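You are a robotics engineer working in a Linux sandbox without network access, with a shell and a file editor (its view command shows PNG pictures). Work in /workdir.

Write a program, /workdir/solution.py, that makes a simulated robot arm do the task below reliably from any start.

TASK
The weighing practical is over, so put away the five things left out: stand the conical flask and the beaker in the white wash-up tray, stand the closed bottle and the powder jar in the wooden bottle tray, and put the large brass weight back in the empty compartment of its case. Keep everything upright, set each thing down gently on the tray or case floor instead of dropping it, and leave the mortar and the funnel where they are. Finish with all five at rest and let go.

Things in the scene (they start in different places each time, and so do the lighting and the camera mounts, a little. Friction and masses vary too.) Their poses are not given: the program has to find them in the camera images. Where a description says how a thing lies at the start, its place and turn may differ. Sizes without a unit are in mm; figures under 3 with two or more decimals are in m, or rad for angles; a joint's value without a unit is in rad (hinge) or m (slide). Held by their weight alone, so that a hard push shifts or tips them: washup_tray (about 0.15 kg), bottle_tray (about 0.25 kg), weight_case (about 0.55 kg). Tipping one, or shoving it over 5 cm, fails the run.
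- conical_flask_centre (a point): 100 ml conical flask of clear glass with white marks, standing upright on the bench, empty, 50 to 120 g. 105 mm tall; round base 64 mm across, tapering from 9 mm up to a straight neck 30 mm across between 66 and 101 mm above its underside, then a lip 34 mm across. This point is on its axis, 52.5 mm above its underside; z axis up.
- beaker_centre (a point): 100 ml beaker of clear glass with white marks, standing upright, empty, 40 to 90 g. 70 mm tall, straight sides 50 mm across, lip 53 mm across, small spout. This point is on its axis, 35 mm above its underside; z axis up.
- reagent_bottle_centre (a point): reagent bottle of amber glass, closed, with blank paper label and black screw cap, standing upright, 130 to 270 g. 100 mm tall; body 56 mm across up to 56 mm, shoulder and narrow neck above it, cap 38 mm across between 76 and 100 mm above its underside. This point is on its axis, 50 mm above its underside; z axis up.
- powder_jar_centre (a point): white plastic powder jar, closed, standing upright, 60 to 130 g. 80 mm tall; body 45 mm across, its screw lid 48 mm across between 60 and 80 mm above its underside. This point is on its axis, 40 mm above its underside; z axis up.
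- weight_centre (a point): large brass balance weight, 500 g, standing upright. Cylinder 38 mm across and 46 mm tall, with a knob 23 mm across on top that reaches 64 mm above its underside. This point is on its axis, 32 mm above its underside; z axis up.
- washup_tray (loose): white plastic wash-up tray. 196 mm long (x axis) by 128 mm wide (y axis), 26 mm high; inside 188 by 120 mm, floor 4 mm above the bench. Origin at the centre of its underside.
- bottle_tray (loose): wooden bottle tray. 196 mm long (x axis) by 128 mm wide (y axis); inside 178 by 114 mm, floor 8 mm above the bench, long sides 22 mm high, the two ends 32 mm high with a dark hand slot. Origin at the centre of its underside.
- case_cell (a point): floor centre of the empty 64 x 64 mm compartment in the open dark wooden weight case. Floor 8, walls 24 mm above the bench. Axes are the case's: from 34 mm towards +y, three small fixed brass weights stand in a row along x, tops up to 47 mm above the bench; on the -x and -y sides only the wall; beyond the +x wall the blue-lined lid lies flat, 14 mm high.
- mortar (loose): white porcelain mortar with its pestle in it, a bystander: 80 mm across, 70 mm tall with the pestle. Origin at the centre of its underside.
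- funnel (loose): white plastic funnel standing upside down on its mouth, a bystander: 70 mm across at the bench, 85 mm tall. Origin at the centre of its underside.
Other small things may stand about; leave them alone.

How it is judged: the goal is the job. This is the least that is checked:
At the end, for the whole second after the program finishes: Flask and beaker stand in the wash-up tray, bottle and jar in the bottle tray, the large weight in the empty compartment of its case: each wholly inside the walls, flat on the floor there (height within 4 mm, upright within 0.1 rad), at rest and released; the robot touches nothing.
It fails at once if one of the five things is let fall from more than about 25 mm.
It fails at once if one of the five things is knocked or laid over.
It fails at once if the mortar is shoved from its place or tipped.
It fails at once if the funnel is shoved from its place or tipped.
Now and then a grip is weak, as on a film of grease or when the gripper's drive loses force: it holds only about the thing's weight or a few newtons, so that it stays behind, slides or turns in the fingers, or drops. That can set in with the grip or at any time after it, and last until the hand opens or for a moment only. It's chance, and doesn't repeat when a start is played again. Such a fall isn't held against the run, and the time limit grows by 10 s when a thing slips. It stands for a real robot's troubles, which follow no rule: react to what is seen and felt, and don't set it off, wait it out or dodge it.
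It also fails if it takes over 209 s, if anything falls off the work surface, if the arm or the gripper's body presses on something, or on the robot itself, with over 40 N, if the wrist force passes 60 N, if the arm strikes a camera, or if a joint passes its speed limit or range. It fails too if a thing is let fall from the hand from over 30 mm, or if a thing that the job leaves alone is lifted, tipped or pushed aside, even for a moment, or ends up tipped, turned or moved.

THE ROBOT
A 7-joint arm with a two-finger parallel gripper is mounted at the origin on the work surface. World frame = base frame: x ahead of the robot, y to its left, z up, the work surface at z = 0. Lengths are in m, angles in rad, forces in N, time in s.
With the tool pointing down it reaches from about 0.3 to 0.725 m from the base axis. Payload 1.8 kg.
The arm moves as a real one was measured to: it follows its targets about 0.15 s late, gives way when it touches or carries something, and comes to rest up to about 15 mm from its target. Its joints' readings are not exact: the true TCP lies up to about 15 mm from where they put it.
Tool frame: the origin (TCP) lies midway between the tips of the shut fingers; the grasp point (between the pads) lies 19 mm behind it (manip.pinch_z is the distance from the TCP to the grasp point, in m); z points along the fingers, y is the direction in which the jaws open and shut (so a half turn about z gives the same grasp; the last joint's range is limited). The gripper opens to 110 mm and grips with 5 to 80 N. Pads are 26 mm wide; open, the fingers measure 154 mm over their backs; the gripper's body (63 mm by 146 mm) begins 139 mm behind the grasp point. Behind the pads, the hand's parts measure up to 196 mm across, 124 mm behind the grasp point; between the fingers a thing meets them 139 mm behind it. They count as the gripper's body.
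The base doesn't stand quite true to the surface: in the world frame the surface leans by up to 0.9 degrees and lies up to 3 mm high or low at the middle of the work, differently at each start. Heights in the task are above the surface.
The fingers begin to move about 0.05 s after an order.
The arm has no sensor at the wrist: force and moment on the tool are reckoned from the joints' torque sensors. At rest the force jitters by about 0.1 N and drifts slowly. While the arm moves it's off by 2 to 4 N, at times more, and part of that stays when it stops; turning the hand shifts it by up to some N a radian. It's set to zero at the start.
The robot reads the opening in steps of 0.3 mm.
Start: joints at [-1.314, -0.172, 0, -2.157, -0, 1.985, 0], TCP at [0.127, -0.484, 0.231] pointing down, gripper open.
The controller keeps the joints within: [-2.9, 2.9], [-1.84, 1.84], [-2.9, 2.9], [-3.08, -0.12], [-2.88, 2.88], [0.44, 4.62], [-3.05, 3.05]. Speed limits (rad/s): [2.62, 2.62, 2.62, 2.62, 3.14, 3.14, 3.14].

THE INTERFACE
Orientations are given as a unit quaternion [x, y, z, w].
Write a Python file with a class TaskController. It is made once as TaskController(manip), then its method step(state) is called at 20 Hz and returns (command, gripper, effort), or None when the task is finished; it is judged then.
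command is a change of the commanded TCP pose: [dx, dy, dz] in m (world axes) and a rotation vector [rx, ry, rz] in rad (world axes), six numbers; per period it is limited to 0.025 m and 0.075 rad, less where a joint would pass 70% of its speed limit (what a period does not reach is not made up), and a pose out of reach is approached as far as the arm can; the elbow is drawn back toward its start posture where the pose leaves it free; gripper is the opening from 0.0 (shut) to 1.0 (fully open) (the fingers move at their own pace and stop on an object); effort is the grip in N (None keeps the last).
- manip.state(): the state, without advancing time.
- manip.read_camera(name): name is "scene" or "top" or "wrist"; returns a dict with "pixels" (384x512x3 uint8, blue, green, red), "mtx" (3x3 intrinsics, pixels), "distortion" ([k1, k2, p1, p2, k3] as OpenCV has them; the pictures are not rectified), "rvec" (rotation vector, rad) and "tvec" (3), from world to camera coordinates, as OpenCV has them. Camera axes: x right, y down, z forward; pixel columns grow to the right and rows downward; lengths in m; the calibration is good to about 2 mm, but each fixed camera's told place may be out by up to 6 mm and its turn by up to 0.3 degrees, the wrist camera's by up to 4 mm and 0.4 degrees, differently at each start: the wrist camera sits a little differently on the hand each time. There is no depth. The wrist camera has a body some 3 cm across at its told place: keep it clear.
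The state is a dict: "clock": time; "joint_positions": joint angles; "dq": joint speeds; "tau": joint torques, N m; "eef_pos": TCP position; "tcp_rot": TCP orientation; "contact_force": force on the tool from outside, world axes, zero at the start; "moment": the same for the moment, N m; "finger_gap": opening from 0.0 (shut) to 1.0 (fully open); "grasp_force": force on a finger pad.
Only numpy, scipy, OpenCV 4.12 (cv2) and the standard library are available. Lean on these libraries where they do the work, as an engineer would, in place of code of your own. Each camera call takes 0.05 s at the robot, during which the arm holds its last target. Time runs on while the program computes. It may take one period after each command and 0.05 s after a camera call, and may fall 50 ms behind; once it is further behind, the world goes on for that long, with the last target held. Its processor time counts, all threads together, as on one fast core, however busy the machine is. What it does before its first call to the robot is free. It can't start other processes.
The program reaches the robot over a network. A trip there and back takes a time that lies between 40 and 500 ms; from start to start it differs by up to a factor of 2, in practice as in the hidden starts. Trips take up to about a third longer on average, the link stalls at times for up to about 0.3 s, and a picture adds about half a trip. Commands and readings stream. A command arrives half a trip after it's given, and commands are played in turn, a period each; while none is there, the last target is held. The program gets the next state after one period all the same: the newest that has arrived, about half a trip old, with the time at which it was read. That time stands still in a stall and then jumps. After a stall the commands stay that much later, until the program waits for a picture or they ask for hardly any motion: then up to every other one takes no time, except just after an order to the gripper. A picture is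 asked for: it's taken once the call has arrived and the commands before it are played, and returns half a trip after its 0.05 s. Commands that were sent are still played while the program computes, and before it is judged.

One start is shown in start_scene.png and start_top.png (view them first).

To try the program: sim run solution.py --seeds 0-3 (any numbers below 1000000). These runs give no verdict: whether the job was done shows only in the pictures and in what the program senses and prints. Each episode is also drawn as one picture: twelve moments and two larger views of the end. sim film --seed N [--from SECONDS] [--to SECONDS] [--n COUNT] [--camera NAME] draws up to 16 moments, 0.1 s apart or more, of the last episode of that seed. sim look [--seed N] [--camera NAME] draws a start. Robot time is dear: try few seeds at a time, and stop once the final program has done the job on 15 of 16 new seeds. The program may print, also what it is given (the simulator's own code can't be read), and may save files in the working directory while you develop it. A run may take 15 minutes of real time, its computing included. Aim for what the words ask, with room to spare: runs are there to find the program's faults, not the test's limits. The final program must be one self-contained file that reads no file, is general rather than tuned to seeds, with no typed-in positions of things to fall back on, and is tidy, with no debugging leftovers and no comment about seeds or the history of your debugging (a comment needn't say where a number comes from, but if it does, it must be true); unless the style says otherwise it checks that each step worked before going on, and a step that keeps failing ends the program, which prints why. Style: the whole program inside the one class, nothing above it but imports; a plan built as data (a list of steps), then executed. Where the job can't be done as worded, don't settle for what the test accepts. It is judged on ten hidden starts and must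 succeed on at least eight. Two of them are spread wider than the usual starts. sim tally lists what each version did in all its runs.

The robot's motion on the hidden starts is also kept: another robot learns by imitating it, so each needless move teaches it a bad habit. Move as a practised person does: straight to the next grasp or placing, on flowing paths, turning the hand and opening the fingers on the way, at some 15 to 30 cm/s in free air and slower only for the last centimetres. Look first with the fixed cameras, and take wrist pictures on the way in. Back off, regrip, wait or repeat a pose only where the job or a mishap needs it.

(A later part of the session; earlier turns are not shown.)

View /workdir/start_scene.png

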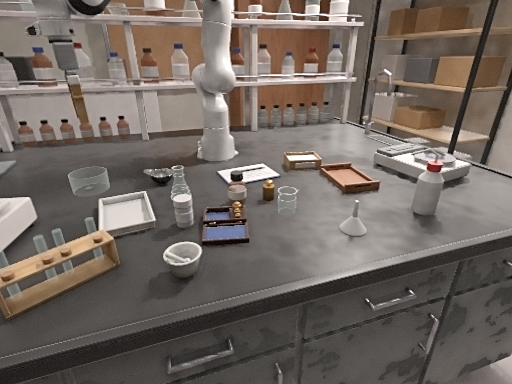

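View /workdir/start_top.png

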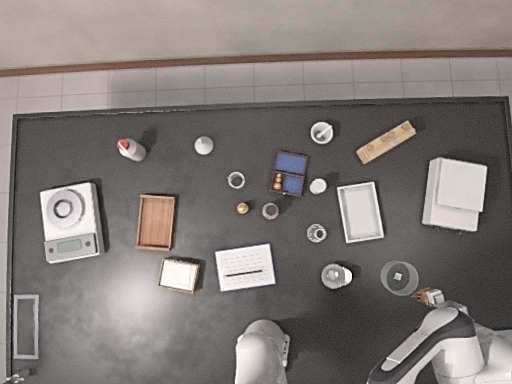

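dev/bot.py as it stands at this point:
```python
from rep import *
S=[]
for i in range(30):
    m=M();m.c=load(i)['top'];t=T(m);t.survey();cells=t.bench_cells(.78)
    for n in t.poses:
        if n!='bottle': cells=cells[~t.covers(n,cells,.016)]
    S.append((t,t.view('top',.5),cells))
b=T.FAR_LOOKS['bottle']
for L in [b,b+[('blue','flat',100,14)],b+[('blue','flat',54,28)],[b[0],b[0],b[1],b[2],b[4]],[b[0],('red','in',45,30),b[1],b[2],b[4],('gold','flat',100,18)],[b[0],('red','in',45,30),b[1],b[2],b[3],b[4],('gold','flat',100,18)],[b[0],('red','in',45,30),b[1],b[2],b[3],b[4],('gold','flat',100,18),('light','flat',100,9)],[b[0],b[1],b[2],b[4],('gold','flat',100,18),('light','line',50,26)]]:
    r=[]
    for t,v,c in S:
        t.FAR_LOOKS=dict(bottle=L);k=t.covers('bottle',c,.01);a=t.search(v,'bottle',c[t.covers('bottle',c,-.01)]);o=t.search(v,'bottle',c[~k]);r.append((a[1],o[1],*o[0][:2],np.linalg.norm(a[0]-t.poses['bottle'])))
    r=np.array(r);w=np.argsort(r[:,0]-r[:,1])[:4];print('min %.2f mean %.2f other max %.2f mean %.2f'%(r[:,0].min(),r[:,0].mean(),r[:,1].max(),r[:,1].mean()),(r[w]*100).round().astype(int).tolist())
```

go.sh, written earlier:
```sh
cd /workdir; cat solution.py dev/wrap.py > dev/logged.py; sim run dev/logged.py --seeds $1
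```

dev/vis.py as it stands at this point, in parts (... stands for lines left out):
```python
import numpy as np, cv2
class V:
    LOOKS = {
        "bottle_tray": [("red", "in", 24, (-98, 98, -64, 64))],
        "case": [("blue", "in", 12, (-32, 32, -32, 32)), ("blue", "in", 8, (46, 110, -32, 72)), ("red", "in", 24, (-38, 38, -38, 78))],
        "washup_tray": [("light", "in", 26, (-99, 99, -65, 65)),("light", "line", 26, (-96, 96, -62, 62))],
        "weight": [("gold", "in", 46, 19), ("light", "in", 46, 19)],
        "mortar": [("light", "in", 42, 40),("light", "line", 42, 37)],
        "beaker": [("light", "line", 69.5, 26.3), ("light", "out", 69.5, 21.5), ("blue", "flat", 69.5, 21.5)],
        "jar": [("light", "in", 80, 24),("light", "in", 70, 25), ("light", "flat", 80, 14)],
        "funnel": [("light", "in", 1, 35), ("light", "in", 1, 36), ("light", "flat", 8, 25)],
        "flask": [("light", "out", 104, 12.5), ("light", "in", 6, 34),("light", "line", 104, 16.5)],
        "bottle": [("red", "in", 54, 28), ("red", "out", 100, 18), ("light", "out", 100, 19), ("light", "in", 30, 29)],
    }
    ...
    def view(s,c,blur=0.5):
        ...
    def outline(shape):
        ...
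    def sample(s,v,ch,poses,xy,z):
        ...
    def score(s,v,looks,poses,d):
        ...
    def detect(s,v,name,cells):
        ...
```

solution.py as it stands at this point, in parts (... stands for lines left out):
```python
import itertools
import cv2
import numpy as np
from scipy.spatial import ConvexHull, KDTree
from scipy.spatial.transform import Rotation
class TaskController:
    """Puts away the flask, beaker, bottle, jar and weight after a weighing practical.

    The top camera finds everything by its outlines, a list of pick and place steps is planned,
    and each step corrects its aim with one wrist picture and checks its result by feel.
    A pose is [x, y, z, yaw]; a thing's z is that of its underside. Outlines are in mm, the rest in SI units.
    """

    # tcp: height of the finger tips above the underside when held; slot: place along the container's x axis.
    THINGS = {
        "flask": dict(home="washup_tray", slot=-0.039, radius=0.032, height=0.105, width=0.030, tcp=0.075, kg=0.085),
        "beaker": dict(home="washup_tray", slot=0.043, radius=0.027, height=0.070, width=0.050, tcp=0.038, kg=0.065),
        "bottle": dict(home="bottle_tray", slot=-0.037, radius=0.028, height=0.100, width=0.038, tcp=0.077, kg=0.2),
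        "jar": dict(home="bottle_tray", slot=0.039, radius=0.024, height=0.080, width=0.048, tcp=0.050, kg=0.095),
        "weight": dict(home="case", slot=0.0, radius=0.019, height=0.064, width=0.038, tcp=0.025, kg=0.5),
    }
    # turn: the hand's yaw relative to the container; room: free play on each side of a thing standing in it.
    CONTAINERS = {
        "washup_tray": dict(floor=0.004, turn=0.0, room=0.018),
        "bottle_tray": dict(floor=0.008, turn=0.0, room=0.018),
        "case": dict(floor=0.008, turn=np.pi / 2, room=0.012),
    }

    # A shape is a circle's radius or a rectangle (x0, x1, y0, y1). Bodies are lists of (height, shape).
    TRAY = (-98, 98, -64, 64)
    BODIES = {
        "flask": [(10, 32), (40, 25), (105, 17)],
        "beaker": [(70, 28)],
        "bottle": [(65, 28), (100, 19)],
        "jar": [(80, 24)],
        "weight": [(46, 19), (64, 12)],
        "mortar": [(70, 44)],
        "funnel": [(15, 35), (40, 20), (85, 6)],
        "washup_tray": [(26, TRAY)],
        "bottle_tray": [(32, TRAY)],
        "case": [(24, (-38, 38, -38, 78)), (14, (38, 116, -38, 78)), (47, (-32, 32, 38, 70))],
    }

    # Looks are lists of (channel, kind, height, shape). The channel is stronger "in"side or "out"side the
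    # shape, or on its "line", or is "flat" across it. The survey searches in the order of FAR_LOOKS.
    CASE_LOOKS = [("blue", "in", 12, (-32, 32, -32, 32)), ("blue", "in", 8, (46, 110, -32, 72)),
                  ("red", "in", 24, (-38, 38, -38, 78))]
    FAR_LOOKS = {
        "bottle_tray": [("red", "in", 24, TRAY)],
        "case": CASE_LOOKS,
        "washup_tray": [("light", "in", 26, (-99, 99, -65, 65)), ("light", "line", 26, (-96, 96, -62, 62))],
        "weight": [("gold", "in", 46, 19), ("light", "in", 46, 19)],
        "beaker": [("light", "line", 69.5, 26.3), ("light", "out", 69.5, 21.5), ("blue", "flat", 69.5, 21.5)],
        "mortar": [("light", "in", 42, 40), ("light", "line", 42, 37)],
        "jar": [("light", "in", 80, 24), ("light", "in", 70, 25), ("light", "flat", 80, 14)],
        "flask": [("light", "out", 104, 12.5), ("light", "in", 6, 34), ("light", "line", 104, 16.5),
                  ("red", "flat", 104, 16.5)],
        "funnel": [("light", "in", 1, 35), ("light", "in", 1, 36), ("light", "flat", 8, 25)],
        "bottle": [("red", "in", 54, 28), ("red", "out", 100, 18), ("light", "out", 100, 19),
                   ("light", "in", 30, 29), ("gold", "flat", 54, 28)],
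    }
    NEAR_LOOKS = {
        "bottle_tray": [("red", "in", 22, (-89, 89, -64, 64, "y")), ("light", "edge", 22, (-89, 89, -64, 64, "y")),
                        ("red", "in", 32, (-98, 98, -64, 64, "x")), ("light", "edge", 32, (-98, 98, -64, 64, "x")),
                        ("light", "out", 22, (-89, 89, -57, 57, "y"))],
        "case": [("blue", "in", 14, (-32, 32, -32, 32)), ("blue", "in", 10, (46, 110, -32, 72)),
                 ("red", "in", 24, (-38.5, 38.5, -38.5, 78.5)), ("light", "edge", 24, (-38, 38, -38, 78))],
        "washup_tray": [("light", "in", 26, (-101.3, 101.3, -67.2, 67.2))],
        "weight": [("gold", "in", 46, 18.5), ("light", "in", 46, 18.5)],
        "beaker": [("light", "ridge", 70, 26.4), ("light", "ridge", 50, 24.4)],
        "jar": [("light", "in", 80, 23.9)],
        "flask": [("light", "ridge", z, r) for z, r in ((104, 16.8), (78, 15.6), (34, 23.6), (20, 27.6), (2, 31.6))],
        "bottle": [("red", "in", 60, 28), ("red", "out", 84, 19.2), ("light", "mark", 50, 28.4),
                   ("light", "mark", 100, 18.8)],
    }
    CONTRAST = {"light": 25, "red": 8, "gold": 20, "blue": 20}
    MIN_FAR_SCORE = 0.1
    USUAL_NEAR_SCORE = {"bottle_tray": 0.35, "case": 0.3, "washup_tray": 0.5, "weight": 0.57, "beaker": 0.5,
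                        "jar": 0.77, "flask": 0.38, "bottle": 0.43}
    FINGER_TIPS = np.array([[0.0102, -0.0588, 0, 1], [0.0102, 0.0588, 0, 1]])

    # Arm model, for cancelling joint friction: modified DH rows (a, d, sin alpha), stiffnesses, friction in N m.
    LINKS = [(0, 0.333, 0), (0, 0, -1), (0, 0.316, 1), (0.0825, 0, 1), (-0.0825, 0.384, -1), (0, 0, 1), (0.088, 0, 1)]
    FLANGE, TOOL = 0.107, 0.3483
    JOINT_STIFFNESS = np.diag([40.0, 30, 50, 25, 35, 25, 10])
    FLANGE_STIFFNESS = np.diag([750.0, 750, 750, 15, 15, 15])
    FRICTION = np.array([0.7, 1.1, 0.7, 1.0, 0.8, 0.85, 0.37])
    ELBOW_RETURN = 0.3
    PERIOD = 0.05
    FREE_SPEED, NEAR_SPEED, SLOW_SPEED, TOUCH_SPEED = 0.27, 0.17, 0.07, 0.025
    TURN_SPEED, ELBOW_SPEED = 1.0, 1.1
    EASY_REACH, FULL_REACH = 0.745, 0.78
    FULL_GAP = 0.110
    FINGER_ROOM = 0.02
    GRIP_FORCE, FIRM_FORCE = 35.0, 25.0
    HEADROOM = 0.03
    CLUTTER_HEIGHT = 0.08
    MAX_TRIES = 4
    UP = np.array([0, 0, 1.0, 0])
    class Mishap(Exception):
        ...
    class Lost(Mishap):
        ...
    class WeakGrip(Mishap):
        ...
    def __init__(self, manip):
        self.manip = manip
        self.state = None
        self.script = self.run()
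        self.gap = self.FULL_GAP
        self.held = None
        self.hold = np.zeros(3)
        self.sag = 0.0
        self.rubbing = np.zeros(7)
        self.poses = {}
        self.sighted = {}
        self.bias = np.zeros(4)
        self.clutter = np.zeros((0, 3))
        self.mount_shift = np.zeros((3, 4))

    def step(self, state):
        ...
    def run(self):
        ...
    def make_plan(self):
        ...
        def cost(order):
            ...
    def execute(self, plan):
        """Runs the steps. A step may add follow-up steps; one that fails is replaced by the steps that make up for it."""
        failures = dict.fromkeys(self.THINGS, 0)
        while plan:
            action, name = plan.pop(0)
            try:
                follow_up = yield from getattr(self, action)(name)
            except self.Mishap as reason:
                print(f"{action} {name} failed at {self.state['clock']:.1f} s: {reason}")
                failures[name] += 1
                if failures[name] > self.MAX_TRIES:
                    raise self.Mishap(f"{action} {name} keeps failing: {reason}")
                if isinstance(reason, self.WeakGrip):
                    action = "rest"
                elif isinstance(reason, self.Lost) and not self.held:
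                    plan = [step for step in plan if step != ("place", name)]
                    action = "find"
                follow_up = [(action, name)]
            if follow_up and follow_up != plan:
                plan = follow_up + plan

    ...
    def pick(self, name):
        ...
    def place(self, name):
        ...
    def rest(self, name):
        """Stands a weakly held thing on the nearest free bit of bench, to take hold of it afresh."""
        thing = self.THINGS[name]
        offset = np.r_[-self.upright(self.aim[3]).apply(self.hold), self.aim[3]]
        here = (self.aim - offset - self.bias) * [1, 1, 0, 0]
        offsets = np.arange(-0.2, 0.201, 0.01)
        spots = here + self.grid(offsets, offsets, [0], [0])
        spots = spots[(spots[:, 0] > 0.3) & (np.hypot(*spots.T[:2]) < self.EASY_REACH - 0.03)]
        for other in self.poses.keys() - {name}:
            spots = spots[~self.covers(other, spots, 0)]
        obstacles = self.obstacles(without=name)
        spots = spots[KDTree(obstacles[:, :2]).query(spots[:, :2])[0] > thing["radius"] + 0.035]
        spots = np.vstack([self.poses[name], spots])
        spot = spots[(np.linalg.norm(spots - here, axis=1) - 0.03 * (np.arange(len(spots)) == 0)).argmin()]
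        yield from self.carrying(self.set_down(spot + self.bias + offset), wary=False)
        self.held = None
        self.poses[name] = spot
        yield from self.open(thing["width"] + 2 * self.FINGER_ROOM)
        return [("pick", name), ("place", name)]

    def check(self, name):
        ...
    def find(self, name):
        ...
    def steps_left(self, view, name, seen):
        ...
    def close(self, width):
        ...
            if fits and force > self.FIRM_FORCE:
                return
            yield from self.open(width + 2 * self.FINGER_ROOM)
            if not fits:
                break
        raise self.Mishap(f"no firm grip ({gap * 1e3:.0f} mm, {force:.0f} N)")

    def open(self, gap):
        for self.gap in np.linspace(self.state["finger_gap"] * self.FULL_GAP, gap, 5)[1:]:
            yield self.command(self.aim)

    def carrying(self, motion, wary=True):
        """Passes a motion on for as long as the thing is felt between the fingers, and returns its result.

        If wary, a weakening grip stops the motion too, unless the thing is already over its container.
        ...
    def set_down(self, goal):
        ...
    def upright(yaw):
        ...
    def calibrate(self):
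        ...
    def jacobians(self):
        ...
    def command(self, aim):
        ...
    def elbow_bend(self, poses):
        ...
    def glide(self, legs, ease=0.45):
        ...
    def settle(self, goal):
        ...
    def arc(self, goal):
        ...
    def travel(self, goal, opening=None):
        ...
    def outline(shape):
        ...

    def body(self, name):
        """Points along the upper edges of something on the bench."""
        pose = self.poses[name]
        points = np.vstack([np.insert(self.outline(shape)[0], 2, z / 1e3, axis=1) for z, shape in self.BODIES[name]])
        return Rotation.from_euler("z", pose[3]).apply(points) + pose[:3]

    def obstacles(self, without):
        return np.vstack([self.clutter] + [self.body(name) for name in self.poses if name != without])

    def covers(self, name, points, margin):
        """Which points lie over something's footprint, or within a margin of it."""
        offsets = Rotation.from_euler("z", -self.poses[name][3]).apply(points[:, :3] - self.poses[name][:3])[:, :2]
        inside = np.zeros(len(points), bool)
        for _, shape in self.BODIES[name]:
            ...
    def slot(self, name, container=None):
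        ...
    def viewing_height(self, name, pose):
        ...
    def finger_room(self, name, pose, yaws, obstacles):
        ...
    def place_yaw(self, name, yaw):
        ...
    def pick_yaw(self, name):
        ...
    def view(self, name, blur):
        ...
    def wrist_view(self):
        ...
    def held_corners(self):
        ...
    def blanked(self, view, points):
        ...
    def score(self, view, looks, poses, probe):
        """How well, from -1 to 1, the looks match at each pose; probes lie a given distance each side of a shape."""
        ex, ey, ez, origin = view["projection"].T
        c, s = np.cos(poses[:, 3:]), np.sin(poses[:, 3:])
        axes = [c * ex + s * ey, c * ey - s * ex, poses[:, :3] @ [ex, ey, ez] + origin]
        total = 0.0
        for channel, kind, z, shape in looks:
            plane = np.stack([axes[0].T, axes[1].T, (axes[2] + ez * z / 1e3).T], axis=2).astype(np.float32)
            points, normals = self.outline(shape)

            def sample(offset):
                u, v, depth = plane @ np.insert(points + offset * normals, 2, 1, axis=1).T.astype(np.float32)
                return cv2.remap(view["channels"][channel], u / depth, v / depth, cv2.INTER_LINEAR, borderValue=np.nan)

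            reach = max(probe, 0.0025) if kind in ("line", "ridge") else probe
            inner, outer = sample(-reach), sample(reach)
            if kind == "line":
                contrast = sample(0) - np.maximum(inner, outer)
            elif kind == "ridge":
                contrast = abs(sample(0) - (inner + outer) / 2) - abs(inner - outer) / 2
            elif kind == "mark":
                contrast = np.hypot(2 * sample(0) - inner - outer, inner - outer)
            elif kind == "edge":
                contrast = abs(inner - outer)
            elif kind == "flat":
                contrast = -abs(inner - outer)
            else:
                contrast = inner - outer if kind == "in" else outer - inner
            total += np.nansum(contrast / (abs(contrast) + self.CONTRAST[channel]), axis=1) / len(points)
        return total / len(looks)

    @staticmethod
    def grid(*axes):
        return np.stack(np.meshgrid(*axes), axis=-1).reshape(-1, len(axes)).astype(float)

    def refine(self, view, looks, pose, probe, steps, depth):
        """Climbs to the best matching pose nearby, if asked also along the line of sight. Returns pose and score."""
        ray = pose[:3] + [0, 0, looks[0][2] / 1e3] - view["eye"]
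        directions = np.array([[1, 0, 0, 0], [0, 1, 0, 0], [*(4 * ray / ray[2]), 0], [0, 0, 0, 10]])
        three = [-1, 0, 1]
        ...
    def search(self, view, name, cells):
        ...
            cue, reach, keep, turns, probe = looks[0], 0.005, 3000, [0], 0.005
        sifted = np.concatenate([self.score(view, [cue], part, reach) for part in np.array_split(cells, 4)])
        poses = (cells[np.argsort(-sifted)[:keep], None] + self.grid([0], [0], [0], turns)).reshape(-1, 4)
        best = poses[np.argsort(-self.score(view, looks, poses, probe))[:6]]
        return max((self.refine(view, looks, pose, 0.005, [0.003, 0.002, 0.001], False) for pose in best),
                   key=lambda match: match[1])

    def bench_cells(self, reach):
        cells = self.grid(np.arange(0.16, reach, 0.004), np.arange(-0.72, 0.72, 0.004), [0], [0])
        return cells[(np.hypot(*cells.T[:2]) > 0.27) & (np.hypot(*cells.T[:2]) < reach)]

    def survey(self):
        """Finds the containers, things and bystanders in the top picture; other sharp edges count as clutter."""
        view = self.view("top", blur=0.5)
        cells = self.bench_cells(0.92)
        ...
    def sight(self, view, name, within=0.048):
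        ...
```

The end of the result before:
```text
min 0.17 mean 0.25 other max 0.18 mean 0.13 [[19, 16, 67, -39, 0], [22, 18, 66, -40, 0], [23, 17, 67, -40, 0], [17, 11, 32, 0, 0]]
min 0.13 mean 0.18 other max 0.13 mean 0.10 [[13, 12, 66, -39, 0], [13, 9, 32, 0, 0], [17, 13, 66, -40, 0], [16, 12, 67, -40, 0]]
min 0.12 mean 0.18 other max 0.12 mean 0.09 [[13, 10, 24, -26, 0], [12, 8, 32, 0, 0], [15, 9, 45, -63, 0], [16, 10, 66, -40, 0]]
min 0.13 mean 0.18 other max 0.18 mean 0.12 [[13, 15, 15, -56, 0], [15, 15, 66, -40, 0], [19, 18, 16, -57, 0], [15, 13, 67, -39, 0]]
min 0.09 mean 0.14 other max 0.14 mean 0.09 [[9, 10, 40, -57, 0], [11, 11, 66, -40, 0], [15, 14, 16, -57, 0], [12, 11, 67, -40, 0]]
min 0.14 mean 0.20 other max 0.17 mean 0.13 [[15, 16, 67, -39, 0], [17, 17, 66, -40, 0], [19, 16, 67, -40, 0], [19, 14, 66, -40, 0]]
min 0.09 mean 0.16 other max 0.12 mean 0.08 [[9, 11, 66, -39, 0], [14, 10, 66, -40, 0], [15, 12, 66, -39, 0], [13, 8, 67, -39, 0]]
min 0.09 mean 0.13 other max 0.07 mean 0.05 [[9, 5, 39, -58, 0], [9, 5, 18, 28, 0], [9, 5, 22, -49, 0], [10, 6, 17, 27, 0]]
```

```bash
cd /workdir; python3 - <<'E'
s=open('solution.py').read()
a='''            elif kind == "flat":'''
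s=s.replace(a,'''            elif kind == "none":
                contrast = -abs(inner + outer)
'''+a)
open('solution.py','w').write(s)
b=open('dev/bot.py').read()
i=b.index('for L in');j=b.index('\n',i)
b=b[:i]+"G=('gold','none',70,22);Ln=('light','line',50,26)\nfor L in [b[:4]+[G],b+[G],b+[G,Ln],b[:4]+[G,Ln],b+[Ln]]:"+b[j:]
open('dev/bot.py','w').write(b)
E
cd dev; OPENBLAS_NUM_THREADS=1 python3 bot.py
```

```text
min 0.12 mean 0.20 other max 0.12 mean 0.08 [[12, 8, 32, 0, 0], [14, 10, 24, -26, 0], [18, 11, 35, 60, 0], [17, 9, 66, -40, 0]]
min 0.09 mean 0.15 other max 0.12 mean 0.07 [[13, 12, 36, 63, 0], [11, 8, 24, -26, 0], [9, 6, 32, 0, 0], [14, 9, 35, 60, 0]]
min 0.08 mean 0.15 other max 0.10 mean 0.04 [[11, 10, 36, 63, 0], [8, 4, 31, 0, 0], [10, 4, 23, -27, 0], [10, 3, 24, -26, 0]]
min 0.10 mean 0.18 other max 0.12 mean 0.05 [[14, 12, 36, 63, 0], [10, 6, 31, 0, 0], [12, 4, 23, -27, 0], [13, 4, 32, 0, 0]]
min 0.14 mean 0.22 other max 0.13 mean 0.09 [[18, 12, 66, -40, 0], [16, 11, 67, -39, 0], [14, 8, 31, 0, 0], [22, 13, 67, -40, 0]]
```

```bash
cd /workdir; python3 - <<'E'
s=open('solution.py').read()
def between(a,b,new):
    global s
    i=s.index(a);j=s.index(b,i) if b else len(s);s=s[:i]+new+s[j:]
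def rep(a,b,n=1):
    global s
    assert s.count(a)==n,(a,s.count(a));s=s.replace(a,b)
rep('''("light", "in", 30, 29), ("gold", "flat", 54, 28)]''','''("light", "in", 30, 29), ("light", "line", 50, 26), ("gold", "flat", 54, 28)]''')
rep("MIN_FAR_SCORE = 0.1","MIN_FAR_SCORE = 0.07")
between('''    # Looks are lists''','''    FAR_LOOKS''','''    # Looks are lists of (channel, cue, height, shape); the cues are defined in CUES.
    # The survey searches in the order of FAR_LOOKS; NEAR_LOOKS are for the wrist camera.
''')
rep('''        "case": CASE_LOOKS,
''','''        "case": [("blue", "in", 12, (-32, 32, -32, 32)), ("blue", "in", 8, (46, 110, -32, 72)),
                 ("red", "in", 24, (-38, 38, -38, 78))],
''')
rep('''    CONTRAST = {''','''    # Each cue compares a channel just inside a shape, on it and just outside it.
    CUES = {
        "in": lambda inner, on, outer: inner - outer,
        "out": lambda inner, on, outer: outer - inner,
        "edge": lambda inner, on, outer: abs(inner - outer),
        "flat": lambda inner, on, outer: -abs(inner - outer),
        "line": lambda inner, on, outer: on - np.maximum(inner, outer),
        "ridge": lambda inner, on, outer: (abs(2 * on - inner - outer) - abs(inner - outer)) / 2,
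        "mark": lambda inner, on, outer: np.hypot(2 * on - inner - outer, inner - outer),
    }
    CONTRAST = {''')
between('''        for channel, kind, z, shape in looks:''','''            total += np.nansum''','''        for channel, cue, z, shape in looks:
            plane = np.stack([axes[0].T, axes[1].T, (axes[2] + ez * z / 1e3).T], axis=2).astype(np.float32)
            points, normals = self.outline(shape)
            reach = max(probe, 0.0025) if cue in ("line", "ridge") else probe
            probes = np.vstack([points - reach * normals, points, points + reach * normals])
            u, v, depth = plane @ np.insert(probes, 2, 1, axis=1).T.astype(np.float32)
            samples = cv2.remap(view["channels"][channel], u / depth, v / depth, cv2.INTER_LINEAR, borderValue=np.nan)
            contrast = self.CUES[cue](*np.hsplit(samples, 3))
''')
rep('''    # A shape is a circle's radius or a rectangle (x0, x1, y0, y1). Bodies are lists of (height, shape).''','''    # A shape is a circle's radius or a rectangle (x0, x1, y0, y1), cut down by a further "x" or "y" to the two
    # sides that face that way. Bodies are lists of (height, shape).''')
rep('''    FINGER_TIPS = np''','''    # Where the open fingers' front corners appear to the wrist camera, in the tool frame.
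    FINGER_TIPS = np''')
rep("""    # tcp: height of the finger tips above the underside when held; slot: place along the container's x axis.""","""    # slot: place along the container's x axis; width: across the part gripped; tcp: finger tips above the underside.""")
between("        self.gap = self.FULL_GAP\n","    def step",'''        self.aim = None  # the pose the hand is meant to have
        self.sent = None  # position and rotation commanded so far
        self.rubbing = np.zeros(7)  # which way each joint last moved, -1 to 1
        self.gap = self.FULL_GAP
        self.held = None
        self.hold = np.zeros(3)  # the held thing's underside in the tool frame
        self.sag = 0.0  # how much lower than that it may hang
        self.poses = {}  # everything's pose as the top camera has it
        self.bias = np.zeros(4)  # from such a pose to the same one in the arm's readings
        self.sighted = {}  # containers as the wrist camera saw them, with the hand's yaw then
        self.clutter = np.zeros((0, 3))
        self.tool_to_pixels = None
        self.mount_shift = np.zeros((3, 4))  # correction to the wrist camera's projection

''')
rep('''        spots = np.vstack([self.poses[name], spots])
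        spot = spots[(np.linalg.norm(spots - here, axis=1) - 0.03 * (np.arange(len(spots)) == 0)).argmin()]
''','''        spot = min([self.poses[name], *spots], key=lambda spot: np.linalg.norm(spot - here))
''')
rep('''"""Runs the steps. A step may add follow-up steps; one that fails is replaced by the steps that make up for it."""''','''"""Runs the steps. A step may add follow-up steps; one that fails is replaced by one that makes up for it."""''')
rep('''    def bench_cells(self, reach):
''','''    def bench_cells(self, reach):
        """Candidate poses, 4 mm apart, over the bench in front of the robot."""
''')
rep('''    def obstacles(self, without):
''','''    def obstacles(self, without):
        """Points along the upper edges of everything on the bench but one thing."""
''')
rep('''    def open(self, gap):
''','''    def open(self, gap):
        """Moves the fingers smoothly to an opening."""
''')
rep('''    def grid(*axes):
''','''    def grid(*axes):
        """All combinations of the axes' values, one to a row."""
''')
open('solution.py','w').write(s)
E
awk 'length>120{print FNR": "length}' solution.py; sed -n '330,$p' solution.py; bash dev/go.sh 100-103
```

```text
        """Moves the fingers smoothly to an opening."""
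        for self.gap in np.linspace(self.state["finger_gap"] * self.FULL_GAP, gap, 5)[1:]:
            yield self.command(self.aim)

    def carrying(self, motion, wary=True):
        """Passes a motion on for as long as the thing is felt between the fingers, and returns its result.

        If wary, a weakening grip stops the motion too, unless the thing is already over its container.
        """
        name, last_felt, weak = self.held, self.state["eef_pos"], 0
        while self.state["finger_gap"] * self.FULL_GAP > self.THINGS[name]["width"] - 0.012:
            force = self.state["grasp_force"]
            if force > 0.5:
                last_felt = self.state["eef_pos"]
            weak = weak + 1 if 0.5 < force < self.FIRM_FORCE else 0
            if wary and weak >= 2 and np.linalg.norm((self.slot(name) + self.bias - self.aim)[:2]) > 0.08:
                raise self.WeakGrip(f"the grip has weakened to {force:.0f} N")
            try:
                yield next(motion)
            except StopIteration as end:
                return end.value
        self.held = None
        self.poses[name] = np.r_[last_felt[:2] - self.bias[:2], 0, 0]
        raise self.Lost("it slipped out of the fingers")

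    def set_down(self, goal):
        """Lowers the held thing until the floor is felt to carry it. Returns how far from the goal that was."""
        first = goal + self.sag * self.UP
        if np.linalg.norm((goal - self.aim)[:2]) < 0.04:
            height = np.clip(self.aim[2] - first[2], 0.012, 0.05)
            legs = [(first + height * self.UP, self.NEAR_SPEED)]
        else:
            height = self.HEADROOM
            legs = self.arc(first + height * self.UP)
        legs += [(first + min(height, 0.025) * self.UP, self.NEAR_SPEED), (first + 0.012 * self.UP, self.SLOW_SPEED),
                 (goal - 0.027 * self.UP, self.TOUCH_SPEED)]
        rise = max(4.5, 9.81 * self.THINGS[self.held]["kg"] + 2)
        forces = []
        for command in self.glide(legs):
            yield command
            forces.append(self.state["contact_force"][2])
            arrived = np.linalg.norm(self.state["eef_pos"] - first[:3]) < 0.05
            if arrived and min(forces[-2:]) > np.median(forces) + rise:
                break
        self.aim[2] = self.state["eef_pos"][2]
        for _ in range(2):
            yield self.command(self.aim)
        return self.state["eef_pos"] - goal[:3]

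    # ---------------------------------------------------------------- arm

    @staticmethod
    def upright(yaw):
        """The tool's orientation, pointing down."""
        return Rotation.from_euler("xz", [np.pi, yaw])

    def calibrate(self):
        """Takes the arm's resting pose as its target, and finds how the wrist camera sits from the open finger tips."""
        position, rotation = self.state["eef_pos"], Rotation.from_quat(self.state["tcp_rot"])
        heading = rotation.apply([1, 0, 0])
        self.aim = np.r_[position, np.arctan2(heading[1], heading[0])]
        self.sent = (position, rotation)

        view = self.view("wrist", blur=0.9)
        self.tool_to_pixels = view["projection"] @ np.r_[np.c_[rotation.as_matrix(), position], [[0, 0, 0, 1]]]
        finger = np.argwhere(view["channels"]["gold"] > 22)[:, ::-1]
        shifts = []
        for u, v, depth in self.FINGER_TIPS @ self.tool_to_pixels.T:
            near = finger[abs(finger - [u / depth, v / depth]).max(axis=1) < 20]
            if len(near):
                shifts.append(near[near[:, 1] <= near[:, 1].min() + 1].mean(axis=0) * depth - [u, v])
        if len(shifts) == 2 and abs(shifts[0][1] - shifts[1][1]) < 6 * depth:
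            self.mount_shift[:2, 3] = np.mean(shifts, axis=0)
        self.tool_to_pixels += self.mount_shift

    def jacobians(self):
        """The arm's Jacobians at the TCP and at the flange."""
        frame, frames = np.eye(4), []
        for (a, d, sa), angle in zip(self.LINKS, self.state["joint_positions"]):
            c, s, ca = np.cos(angle), np.sin(angle), 1 - abs(sa)
            frame = frame @ [[c, -s, 0, a], [s * ca, c * ca, -sa, -sa * d], [s * sa, c * sa, ca, ca * d], [0, 0, 0, 1]]
            frames.append(frame[:3])
        axes, origins = np.array(frames).transpose(2, 0, 1)[2:]
        return [np.c_[np.cross(axes, origins[-1] + length * axes[-1] - origins), axes].T
                for length in (self.TOOL, self.FLANGE)]

    def command(self, aim):
        """The command that takes the hand to a pose: it leads by what friction and the load hold the arm back."""
        tcp, flange = self.jacobians()
        move, inverse = aim - self.aim, np.linalg.pinv(tcp, rcond=0.01)
        free = np.eye(7)[2] - inverse @ tcp[:, 2]
        turns = inverse @ np.r_[move[:3], 0, 0, move[3]]
        turns -= free / free[2] * self.ELBOW_RETURN * self.PERIOD * self.state["joint_positions"][2]
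        self.rubbing += np.clip(np.clip(self.rubbing + turns / 0.003, -1, 1) - self.rubbing, -0.5, 0.5)
        torque = self.FRICTION * self.rubbing
        if self.held:
            torque = torque + tcp[2] * 9.81 * self.THINGS[self.held]["kg"]
        lead = tcp @ np.linalg.solve(self.JOINT_STIFFNESS + flange.T @ self.FLANGE_STIFFNESS @ flange, torque)

        position, rotation = self.sent
        shift = aim[:3] + lead[:3] - position
        turn = (Rotation.from_rotvec(lead[3:]) * self.upright(aim[3]) * rotation.inv()).as_rotvec()
        shift *= 0.022 / max(0.022, np.linalg.norm(shift))
        turn *= 0.07 / max(0.07, np.linalg.norm(turn))
        self.aim, self.sent = aim.copy(), (position + shift, Rotation.from_rotvec(turn) * rotation)
        return np.r_[shift, turn]

    def elbow_bend(self, poses):
        """About how far the elbow is bent at each pose; near full reach it changes fast."""
        upper, fore = np.hypot(self.LINKS[2][1], self.LINKS[3][0]), np.hypot(*self.LINKS[4][:2])
        span = np.hypot(np.hypot(*poses.T[:2]) - self.LINKS[6][0], poses[:, 2] + self.TOOL - self.LINKS[0][1])
        return np.arccos(np.clip((span ** 2 - upper ** 2 - fore ** 2) / (2 * upper * fore), -1, 1))

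    def glide(self, legs, ease=0.45):
        """Moves through (pose, speed) legs without stopping; corners and speed changes are eased over some time."""
        points = np.array([self.aim] + [pose for pose, _ in legs])
        moves = np.diff(points, axis=0)
        durations = np.max([np.linalg.norm(moves[:, :3], axis=1) / [speed for _, speed in legs],
                            abs(moves[:, 3]) / self.TURN_SPEED,
                            abs(np.diff(self.elbow_bend(points))) / self.ELBOW_SPEED], axis=0)
        times = np.r_[0, np.cumsum(durations + 1e-6)]
        window = np.hanning(round(ease / self.PERIOD) + 2)[1:-1]
        ticks = np.arange(2 - len(window), np.ceil(times[-1] / self.PERIOD) + len(window)) * self.PERIOD
        path = [np.convolve(np.interp(ticks, times, axis), window / window.sum(), "valid") for axis in points.T]
        for pose in np.transpose(path):
            yield self.command(pose)

    def settle(self, goal):
        """Lets the arm arrive, and makes up for it if it comes to rest beside the goal."""
        for _ in range(3):
            for tick in range(25):
                error = goal[:3] - self.state["eef_pos"]
                if np.linalg.norm(error[:2]) < 0.0045 and abs(error[2]) < 0.007:
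                    return
                if tick >= 10 and abs(self.state["dq"][[1, 3, 5]]).max() < 0.02:
                    break
                yield self.command(self.aim)
            yield from self.glide([(self.aim + np.r_[error, 0], self.SLOW_SPEED)], ease=0.2)
        raise self.Mishap("the arm does not reach the grasp")

    def arc(self, goal):
        """Legs that lead straight to the goal as seen from above, arching over whatever stands in the way."""
        shares = np.linspace(0, 1, 25)
        line = self.aim + shares[:, None] * (goal - self.aim)
        obstacles = self.obstacles(without=self.held) + self.bias[:3]
        distance = np.linalg.norm(line[:, None, :2] - obstacles[:, :2], axis=2)
        lowest = np.where(distance < 0.085, obstacles[:, 2], 0).max(axis=1)
        if self.held:
            below = np.where(distance < self.THINGS[self.held]["radius"] + 0.035, obstacles[:, 2], 0.005).max(axis=1)
            lowest = np.maximum(lowest, below + self.hold[2] + self.sag)
        lowest += self.HEADROOM
        lowest[[0, -1]] = np.maximum(lowest[[0, -1]], line[[0, -1], 2])
        hull = ConvexHull(np.r_[np.c_[shares, lowest], [[0, -1], [1, -1]]])
        crests = sorted(i for i in hull.vertices if i < len(line))
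        line[:, 2] = np.interp(shares, shares[crests], lowest[crests])
        return [(pose, self.FREE_SPEED) for pose in line]

    def travel(self, goal, opening=None):
        """Arcs to the goal, or as far above it as its neighbours ask for, and opens the fingers once under way."""
        start = self.aim[:2]
        for command in self.glide(self.arc(goal)):
            if opening and np.linalg.norm(self.aim[:2] - start) > 0.03:
                self.gap = opening
            yield command
        if opening and self.gap != opening:
            yield from self.open(opening)

    # ---------------------------------------------------------------- geometry

    @staticmethod
    def outline(shape):
        """Points along a shape, in m, and its outward normals there."""
        if np.isscalar(shape):
            angles = np.linspace(0, 2 * np.pi, 28, endpoint=False)
            normals = np.c_[np.cos(angles), np.sin(angles)]
            return normals * shape / 1e3, normals
        x0, x1, y0, y1, facing = (*shape, "xy")[:5]
        corners = np.array([[x0, y0], [x1, y0], [x1, y1], [x0, y1]]) / 1e3
        shares = np.linspace(0.06, 0.94, 12)[:, None]
        sides = [i for i in range(4) if "xy"[i % 2] in facing]
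        points = [corners[i - 1] + shares * (corners[i] - corners[i - 1]) for i in sides]
        return np.vstack(points), np.repeat(np.array([[-1, 0], [0, -1], [1, 0], [0, 1]])[sides], len(shares), axis=0)

    def body(self, name):
        """Points along the upper edges of something on the bench."""
        pose = self.poses[name]
        points = np.vstack([np.insert(self.outline(shape)[0], 2, z / 1e3, axis=1) for z, shape in self.BODIES[name]])
        return Rotation.from_euler("z", pose[3]).apply(points) + pose[:3]

    def obstacles(self, without):
        """Points along the upper edges of everything on the bench but one thing."""
        return np.vstack([self.clutter] + [self.body(name) for name in self.poses if name != without])

    def covers(self, name, points, margin):
        """Which points lie over something's footprint, or within a margin of it."""
        offsets = Rotation.from_euler("z", -self.poses[name][3]).apply(points[:, :3] - self.poses[name][:3])[:, :2]
        inside = np.zeros(len(points), bool)
        for _, shape in self.BODIES[name]:
            if np.isscalar(shape):
                inside |= np.linalg.norm(offsets, axis=1) < shape / 1e3 + margin
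            else:
                low, high = np.reshape(shape, (2, 2)).T / 1e3
                inside |= ((offsets > low - margin) & (offsets < high + margin)).all(axis=1)
        return inside

    def slot(self, name, container=None):
        """Where a thing belongs, given its container's pose (by default the surveyed one).

        In a tray at the edge of the arm's reach the two things stand closer together, towards the near end.
        """
        thing = self.THINGS[name]
        x, y, z, yaw = self.poses[thing["home"]] if container is None else container
        outward = np.array([np.cos(yaw), np.sin(yaw)])
        beyond = np.clip(np.linalg.norm([x, y] + 0.043 * outward) - self.EASY_REACH, 0, 0.016)
        along = thing["slot"] - beyond * {-1: 0.5, 0: 0, 1: 1}[np.sign(thing["slot"])]
        return np.r_[[x, y] + along * outward, z + self.CONTAINERS[thing["home"]]["floor"], 0]

    def viewing_height(self, name, pose):
        """The least height of the hand at which the far end of something is still in the wrist picture."""
        points = self.upright(pose[3]).inv().apply(self.body(name) + self.bias[:3] - pose[:3])
        above_edge = self.tool_to_pixels[1] - 35 * self.tool_to_pixels[2]
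        return pose[2] - (np.insert(points, 3, 1, axis=1) @ above_edge).min() / above_edge[2]

    def finger_room(self, name, pose, yaws, obstacles):
        """For each yaw, the distance from the obstacles to the open, wedge-shaped fingers around a thing."""
        thing = self.THINGS[name]
        x, y, rise = (obstacles - pose[:3] - [0, 0, thing["tcp"]]).T
        c, s = np.cos(yaws)[:, None], np.sin(yaws)[:, None]
        back = thing["width"] / 2 + self.FINGER_ROOM + np.clip(0.005 + 0.45 * rise, 0.005, 0.043)
        beside, behind = abs(c * x + s * y) - 0.014, abs(c * y - s * x) - back
        across = np.hypot(beside.clip(0), behind.clip(0)) + np.maximum(beside, behind).clip(max=0)
        return np.maximum(across, -rise).min(axis=1)

    def place_yaw(self, name, yaw):
        """The hand's yaw in a thing's container: square to it, and the nearest to a given yaw."""
        home = self.THINGS[name]["home"]
        x, y, _, turn = self.poses[home]
        options = turn + self.CONTAINERS[home]["turn"] + np.pi * np.arange(-2, 3)
        options = options[abs(options - np.arctan2(y, x)) < 2.5]
        return options[abs(options - yaw).argmin()]

    def pick_yaw(self, name):
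        """The yaw that leaves the fingers room, with the least turning on the way there and on from there."""
        pose = self.poses[name]
        yaws = np.arctan2(pose[1], pose[0]) + np.linspace(-2.2, 2.2, 61)
        room = self.finger_room(name, pose, yaws, self.obstacles(without=name))
        onward = np.array([self.place_yaw(name, yaw) for yaw in yaws])
        turning = (yaws - self.aim[3]) ** 2 + (onward - yaws) ** 2
        return yaws[(turning + 0.015 * (1e3 * (0.028 - room).clip(0)) ** 2).argmin()]

    # ---------------------------------------------------------------- vision

    def view(self, name, blur):
        """A camera's picture, rectified and split into brightness and colour channels, with its projection."""
        camera = self.manip.read_camera(name)
        maps = cv2.initUndistortRectifyMap(camera["mtx"], camera["distortion"], None, camera["mtx"],
                                           camera["pixels"].shape[1::-1], cv2.CV_32FC1)
        picture = cv2.remap(np.float32(camera["pixels"]), *maps, cv2.INTER_LINEAR, borderMode=cv2.BORDER_REPLICATE)
        blue, green, red = cv2.split(cv2.GaussianBlur(picture, (0, 0), blur))
        light = (blue + green + red) / 3
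        gain = 120 / (cv2.dilate(light, np.ones((3, 3))) + 20)
        channels = dict(light=light, red=(red - green) * gain, gold=(green - blue) * gain, blue=(blue - red) * gain)
        projection = camera["mtx"] @ np.c_[cv2.Rodrigues(camera["rvec"])[0], camera["tvec"]]
        if name == "wrist":
            projection += self.mount_shift
        return dict(channels=channels, projection=projection, eye=-np.linalg.solve(projection[:, :3], projection[:, 3]))

    def wrist_view(self):
        """The wrist camera's view, without the fingers."""
        view = self.view("wrist", blur=0.9)
        half = (self.THINGS[self.held]["width"] if self.held else self.gap) / 2
        wedge = [(-0.003, 0.004), (0.008, 0.004), (0.03, -0.04), (0.05, -0.1), (0.05, -0.16), (-0.003, -0.16)]
        for side in (-1, 1):
            self.blanked(view, [(x, side * (half + y), z) for y, z in wedge for x in (-0.016, 0.016)])
        return view

    def held_corners(self):
        """Points in the tool frame that enclose the held thing."""
        thing = self.THINGS[self.held]
        ring = self.outline(thing["radius"] * 1e3 + 6)[0] + self.hold[:2]
        return np.vstack([np.insert(ring, 2, self.hold[2] - z, axis=1) for z in (0, thing["height"])])

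    def blanked(self, view, points):
        """Blanks a convex solid, given by points in the tool frame, out of a wrist view."""
        pixels = np.insert(points, 3, 1, axis=1) @ self.tool_to_pixels.T
        for channel in view["channels"].values():
            cv2.fillConvexPoly(channel, cv2.convexHull(np.int32(pixels[:, :2] / pixels[:, 2:])), np.nan)
        return view

    def score(self, view, looks, poses, probe):
        """How well, from -1 to 1, the looks match at each pose; probes lie a given distance each side of a shape."""
        ex, ey, ez, origin = view["projection"].T
        c, s = np.cos(poses[:, 3:]), np.sin(poses[:, 3:])
        axes = [c * ex + s * ey, c * ey - s * ex, poses[:, :3] @ [ex, ey, ez] + origin]
        total = 0.0
        for channel, cue, z, shape in looks:
            plane = np.stack([axes[0].T, axes[1].T, (axes[2] + ez * z / 1e3).T], axis=2).astype(np.float32)
            points, normals = self.outline(shape)
            reach = max(probe, 0.0025) if cue in ("line", "ridge") else probe
            probes = np.vstack([points - reach * normals, points, points + reach * normals])
            u, v, depth = plane @ np.insert(probes, 2, 1, axis=1).T.astype(np.float32)
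            samples = cv2.remap(view["channels"][channel], u / depth, v / depth, cv2.INTER_LINEAR, borderValue=np.nan)
            contrast = self.CUES[cue](*np.hsplit(samples, 3))
            total += np.nansum(contrast / (abs(contrast) + self.CONTRAST[channel]), axis=1) / len(points)
        return total / len(looks)

    @staticmethod
    def grid(*axes):
        """All combinations of the axes' values, one to a row."""
        return np.stack(np.meshgrid(*axes), axis=-1).reshape(-1, len(axes)).astype(float)

    def refine(self, view, looks, pose, probe, steps, depth):
        """Climbs to the best matching pose nearby, if asked also along the line of sight. Returns pose and score."""
        ray = pose[:3] + [0, 0, looks[0][2] / 1e3] - view["eye"]
        directions = np.array([[1, 0, 0, 0], [0, 1, 0, 0], [*(4 * ray / ray[2]), 0], [0, 0, 0, 10]])
        three = [-1, 0, 1]
        pattern = self.grid(three, three, three if depth else [0], [0] if np.isscalar(looks[0][3]) else three)
        for size in steps:
            poses = pose + size * pattern @ directions
            scores = self.score(view, looks, poses, probe)
            pose = poses[scores.argmax()]
        return pose, scores.max()

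    def search(self, view, name, cells):
        """The best match among the cells in a top view: they are sifted by one cue, then tried in full."""
        looks = self.FAR_LOOKS[name]
        if name in self.CONTAINERS:
            cells = cells[(np.round(cells[:, :2] / 0.004) % 2 == 0).all(axis=1)]
            radius = looks[0][3][3]
            cue, reach, keep = (*looks[0][:3], 1.25 * radius), 0.55 * radius / 1e3, 400
            turns, probe = np.arange(-np.pi, np.pi, 0.12), 0.008
        else:
            cue, reach, keep, turns, probe = looks[0], 0.005, 3000, [0], 0.005
        sifted = np.concatenate([self.score(view, [cue], part, reach) for part in np.array_split(cells, 4)])
        poses = (cells[np.argsort(-sifted)[:keep], None] + self.grid([0], [0], [0], turns)).reshape(-1, 4)
        best = poses[np.argsort(-self.score(view, looks, poses, probe))[:6]]
        return max((self.refine(view, looks, pose, 0.005, [0.003, 0.002, 0.001], False) for pose in best),
                   key=lambda match: match[1])

    def bench_cells(self, reach):
        """Candidate poses, 4 mm apart, over the bench in front of the robot."""
        cells = self.grid(np.arange(0.16, reach, 0.004), np.arange(-0.72, 0.72, 0.004), [0], [0])
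        return cells[(np.hypot(*cells.T[:2]) > 0.27) & (np.hypot(*cells.T[:2]) < reach)]

    def survey(self):
        """Finds the containers, things and bystanders in the top picture; other sharp edges count as clutter."""
        view = self.view("top", blur=0.5)
        cells = self.bench_cells(0.92)
        for name in self.FAR_LOOKS:
            reach = self.FULL_REACH if name in self.NEAR_LOOKS else np.inf
            self.poses[name], score = self.search(view, name, cells[np.hypot(*cells.T[:2]) < reach])
            if score < self.MIN_FAR_SCORE:
                raise self.Lost(f"the top camera does not see the {name}")
            cells = cells[~self.covers(name, cells, 0.016)]
        for tray in (self.poses["washup_tray"], self.poses["bottle_tray"]):  # their x axes shall point outwards
            bearing = np.arctan2(tray[1], tray[0])
            tray[3] -= np.pi * np.round((tray[3] - bearing) / np.pi)

        edges = cv2.Canny(view["channels"]["light"].astype(np.uint8), 120, 200)
        rows, columns = np.nonzero(edges)
        rays = np.c_[columns, rows, np.ones(len(rows))][::2] @ np.linalg.inv(view["projection"][:, :3]).T
        points = view["eye"] + rays * (self.CLUTTER_HEIGHT / 3 - view["eye"][2]) / rays[:, 2:]
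        points = points[(points[:, 0] > 0.16) & (np.hypot(*points.T[:2]) < 0.9)]
        for name in self.poses:
            points = points[~self.covers(name, points, 0.02)]
        self.clutter = np.insert(points[:, :2], 2, self.CLUTTER_HEIGHT, axis=1)

    def sight(self, view, name, within=0.048):
        """The pose, as the arm's readings have it, of something expected within some distance in a wrist view."""
        looks = self.NEAR_LOOKS[name]
        if looks[0][1] == "ridge" and self.covers("washup_tray", self.poses[name][None], 0)[0]:
            looks = [(channel, "mark", z, shape) for channel, _, z, shape in looks]  # glass is faint on white
        guess = self.poses[name] + self.bias
        offsets = np.arange(-within, within + 0.001, 0.002)
        poses = guess + self.grid(offsets, offsets, [0], [0])
        if name in self.THINGS:
            for other in self.poses.keys() - self.CONTAINERS.keys() - {name}:
                poses = poses[~self.covers(other, poses - self.bias, 0.008)]
        start = poses[self.score(view, looks, poses, 0.003).argmax()]
        ray = start[:3] + [0, 0, looks[0][2] / 1e3] - view["eye"]
        matches = [self.refine(view, looks, start + np.r_[ray / ray[2] * rise, 0], 0.0015,
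                               [0.0015, 0.001, 0.0005, 0.0005, 0.00025], True) for rise in (-0.01, 0, 0.01)]
        pose, score = max(matches, key=lambda match: match[1] - 150 * (match[0][2] - guess[2]) ** 2)
        wide = within > 0.1
        if score < self.USUAL_NEAR_SCORE[name] * (0.72 if wide else 0.35):
            raise self.Lost(f"the wrist camera does not see the {name}")
        if not wide:
            self.bias[:3] += (pose - guess)[:3] / 2
        return pose
seed 100: ran (41.5 s, 0.69 s of it while the program computed)
  peaks (forces smoothed over 0.04 s; joint_speed as a share of its limit): {'wrist_N': 14.63, 'joint_speed': 0.39}
  printed:
    /workdir/data/run_224251_592.pkl
    mount [-2.1  3.1]
      3.0 beaker [ 437.3 -296.3    1. ] d [ 2.3 -4.3  1. ] sc 0.55 | settle 1 [-3.9  1.6  3.3] gap 47.6 F 34
      6.5 washup_tray [567.1 -68.4   0.5] d [ 9.  -1.2  0. ] sc 0.52 | down [-1.5 -1.  -1.4] hold [ 0.6 -0.  33.4] gap 47.6
     10.3 weight [469.6  52.3  -3.5] d [-4.6  4.7 -4. ] sc 0.56 | settle 3 [-3.7 -2.4 -3.9] gap 35.2 F 34
     15.0 case [ 385.2 -500.     2.5] d [-13.7  -0.9   4. ] sc 0.26 | down [-1.2  1.4 -4.1] hold [-0.5 -0.  21.1] gap 35.2
     19.4 flask [ 637.9 -286.7   -0.5] d [ 8.8 -5.7 -3. ] sc 0.32 | settle 0 [-2.3  1.1  2.7] gap 27.9 F 35
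    down [-1.2 -1.2 -0.3] hold [ 0.  -0.  71.4] gap 27.9
     26.2 jar [492.6 226.5  -3.2] d [ 2.5  6.  -3. ] sc 0.81 | settle 1 [-2.5 -3.4  2.6] gap 44.8 F 35
     30.0 bottle_tray [508.5 448.4   0.3] d [-4.9 13.9  2. ] sc 0.27 | down [-1.9 -4.1 -3.8] hold [ 0.1 -0.  46.9] gap 44.8
     33.7 bottle [421.2 264.1  -0.7] d [ 4.7 -7.3 -1. ] sc 0.37 | settle 3 [-1.5 -3.9 -4.2] gap 34.9 F 35
    down [-1.3 -3.7  0.6] hold [-1.1 -0.  72.6] gap 34.9
     39.7 bottle [470.8 450.3  10.4] d [-1.5 -5.9  4. ] sc 0.30 |  39.7 bottle_tray [509.  449.    2.4] d [1.2 3.5 2. ] sc 0.53 | All five things are put away.
seed 101: ran (47.63 s, 0.75 s of it while the program computed)
  peaks (forces smoothed over 0.04 s; joint_speed as a share of its limit): {'wrist_N': 13.05, 'joint_speed': 0.42}
  printed:
    /workdir/data/run_224251_539.pkl
    mount [0.4 1.4]
      3.3 bottle [ 477.5 -286.3    3. ] d [  1.5 -15.3   3. ] sc 0.47 | settle 3 [-2.4  0.7  4.7] gap 34.9 F 35
      6.6 bottle_tray [ 478.  -468.9    1.5] d [-11.7 -15.2  -0. ] sc 0.45 | down [-0.4  0.5  2.8] hold [ 0.3 -0.  72.9] gap 34.9
     10.8 beaker [ 670.2 -269.8    4.5] d [12.2 10.1  3. ] sc 0.57 | settle 0 [-2.9  2.1  5.5] gap 47.3 F 35
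    place beaker failed at 13.0 s: the grip has weakened to 1 N
    down [ -2.4   0.2 -25.5] hold [ 0.6 -0.  34.4] gap 48.5
     16.2 beaker [ 667.8 -271.2    1.5] d [-2.4 -1.4 -3. ] sc 0.52 | settle 0 [-3.7  0.7  4.2] gap 46.5 F 35
     19.5 washup_tray [714.1 -84.5   3.5] d [11.2  8.   2. ] sc 0.53 | down [-2.2 -0.4 -2.4] hold [ 0.7 -0.  34.7] gap 46.5
     23.5 flask [481.7 103.1   1.5] d [ 2.6  5.6 -2. ] sc 0.33 | settle 0 [-3.3 -2.6  4.7] gap 26.2 F 35
    down [-1.3 -1.3  3.4] hold [ 0.3 -0.  70.9] gap 26.2
     30.9 weight [506.5 263.7  -2.7] d [ 3.4  8.3 -5. ] sc 0.60 | settle 2 [-2.6 -3.3 -1.7] gap 33.8 F 35
     34.3 case [404.2 367.1   0.8] d [1.4 8.5 1. ] sc 0.41 | down [-0.3 -3.2 -5.8] hold [ 1.7 -0.  21.1] gap 33.8
     38.4 jar [411.1 150.8  -4.2] d [-4.1 -5.3 -5. ] sc 0.81 | settle 1 [-4.1 -0.6  2.6] gap 43.7 F 35
    down [-1.6  0.9 -1. ] hold [ 1.2  0.  46.3] gap 43.7
     45.9 jar [ 513.8 -463.2    5.9] d [-2.6 -1.2 -5. ] sc 0.79 |  45.9 bottle_tray [ 478.8 -469.1    5.4] d [2.1 0.4 5. ] sc 0.45 | All five things are put away.
seed 102: ran (43.32 s, 0.65 s of it while the program computed)
  peaks (forces smoothed over 0.04 s; joint_speed as a share of its limit): {'wrist_N': 14.71, 'joint_speed': 0.46}
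  printed:
    /workdir/data/run_224251_338.pkl
    mount [-1.1 -3.5]
      4.3 jar [507.2  66.5  -3. ] d [ 2.2 -8.5 -3. ] sc 0.82 | settle 3 [-3.7 -2.2 -1.8] gap 44.8 F 35
      8.1 bottle_tray [460.9 343.   -1.5] d [11.7 -3.7  0. ] sc 0.41 | down [-1.4 -3.2  0.7] hold [ 0.3 -0.  44.7] gap 44.8
     11.4 bottle [628.4 244.8   0.5] d [-6.5 -1.2  2. ] sc 0.44 | settle 4 [-2.6 -3.6 -2.7] gap 34.9 F 31
    down [ 0.4 -3.3  1.8] hold [ 0.3 -0.  73.5] gap 34.9
     18.3 weight [412.3 148.4  -5.2] d [-12.5  -2.6  -4. ] sc 0.57 | settle 3 [-3.5 -2.2  1.4] gap 35.2 F 35
     22.5 case [668.  -11.8  -0.2] d [-5.6 -5.5  3. ] sc 0.35 | down [-2.2 -0.7 -5.5] hold [ 1.9 -0.  21.3] gap 35.2
     26.8 beaker [581.8 -87.6  -5.2] d [-2.2 -0.8 -5. ] sc 0.50 | settle 2 [-4.1 -0.8  3.5] gap 47.9 F 35
     31.1 washup_tray [ 387.6 -389.7   -9.7] d [-8.3 -1.5 -7. ] sc 0.50 | down [0.  0.5 1.6] hold [ 1.6 -0.  34.1] gap 47.9
     34.9 flask [ 571.6 -211.6   -4.7] d [4.  0.1 5. ] sc 0.35 | settle 1 [-3.6  0.7  4.8] gap 27.6 F 34
    down [-0.5  1.1  2.3] hold [ 0.1 -0.  71. ] gap 27.6
     41.4 flask [ 348.6 -395.6   -9.9] d [-0.  -4.4 -5. ] sc 0.01 |  41.4 washup_tray [ 385.1 -389.8   -4.4] d [-2.4  2.1  7. ] sc 0.74 | All five things are put away.
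seed 103: ran (53.33 s, 0.7 s of it while the program computed)
  peaks (forces smoothed over 0.04 s; joint_speed as a share of its limit): {'wrist_N': 16.14, 'joint_speed': 0.48}
  printed:
    /workdir/data/run_224251_138.pkl
    mount [1.7 1.4]
      3.8 bottle [504.  -83.3   1. ] d [  7.  -20.3   1. ] sc 0.40 | settle 2 [-3.6 -1.4 -1.7] gap 34.9 F 35
      7.2 bottle_tray [718.3 -22.3   1.5] d [  3.8 -13.2   1. ] sc 0.47 | down [-1.8 -1.3  0.9] hold [-0.4 -0.  71.8] gap 34.9
     11.6 beaker [458.2  30.2  -5.5] d [-3.1  8.5 -7. ] sc 0.55 | settle 2 [-3.5 -1.3 -2.2] gap 47.0 F 35
     15.6 washup_tray [ 427.7 -379.1   -2. ] d [-7. -6.  0.] sc 0.50 | down [-0.5  0.5 -3.3] hold [ 1.2 -0.  33.8] gap 47.0
     19.4 weight [ 561.  -193.3   -6. ] d [ 3.3  3.7 -4. ] sc 0.56 | settle 1 [-4.4 -0.9  1.8] gap 35.2 F 35
     23.9 case [523.7 273.7  -1. ] d [6.4 9.9 3. ] sc 0.26 | down [-2.  -3.5 -4.9] hold [-0.3 -0.  21.6] gap 35.2
     28.3 jar [642.5 148.8  -5. ] d [-3.3 -3.9 -4. ] sc 0.80 | settle 2 [-3.5 -0.8 -2.4] gap 44.8 F 35
    down [-2.5 -3.2 -6.2] hold [ 1.2 -0.  46.8] gap 44.8
     35.6 flask [571.   60.8  -1. ] d [-0.3  5.1 -3. ] sc 0.38 | settle 0 [-4.  -2.   4.9] gap 27.0 F 36
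    down [0.8 0.6 0.7] hold [ 0.1 -0.  70.8] gap 27.0
     42.8 flask [ 371.3 -387.     1.3] d [-17.4  -9.9   1. ] sc -0.07 |  42.8 washup_tray [ 426.1 -380.    -2.2] d [7.1 4.1 1. ] sc 0.72 |  44.0 flask [ 365.6 -384.4  -13.2] d [ -9.2   0.6 -15. ] sc -0.05 | settle 1 [-2.4  2.6  3.3] pick flask failed at 47.4 s: no firm grip (1 mm, 0 N)
     48.1 flask [ 405.8 -383.7    6.3] d [35.5  1.  12. ] sc 0.03 | settle 1 [1.  3.6 1.9] gap 27.3 F 36
    down [ 1.9 -0.5  5.2] hold [-2.7  0.  70.8] gap 27.3
    All five things are put away.
seed 100 drawn, picture: /workdir/pics/film_46_100.png
seed 101 drawn, picture: /workdir/pics/film_46_101.png
seed 102 drawn, picture: /workdir/pics/film_46_102.png
seed 103 drawn, picture: /workdir/pics/film_46_103.png
4 run
```

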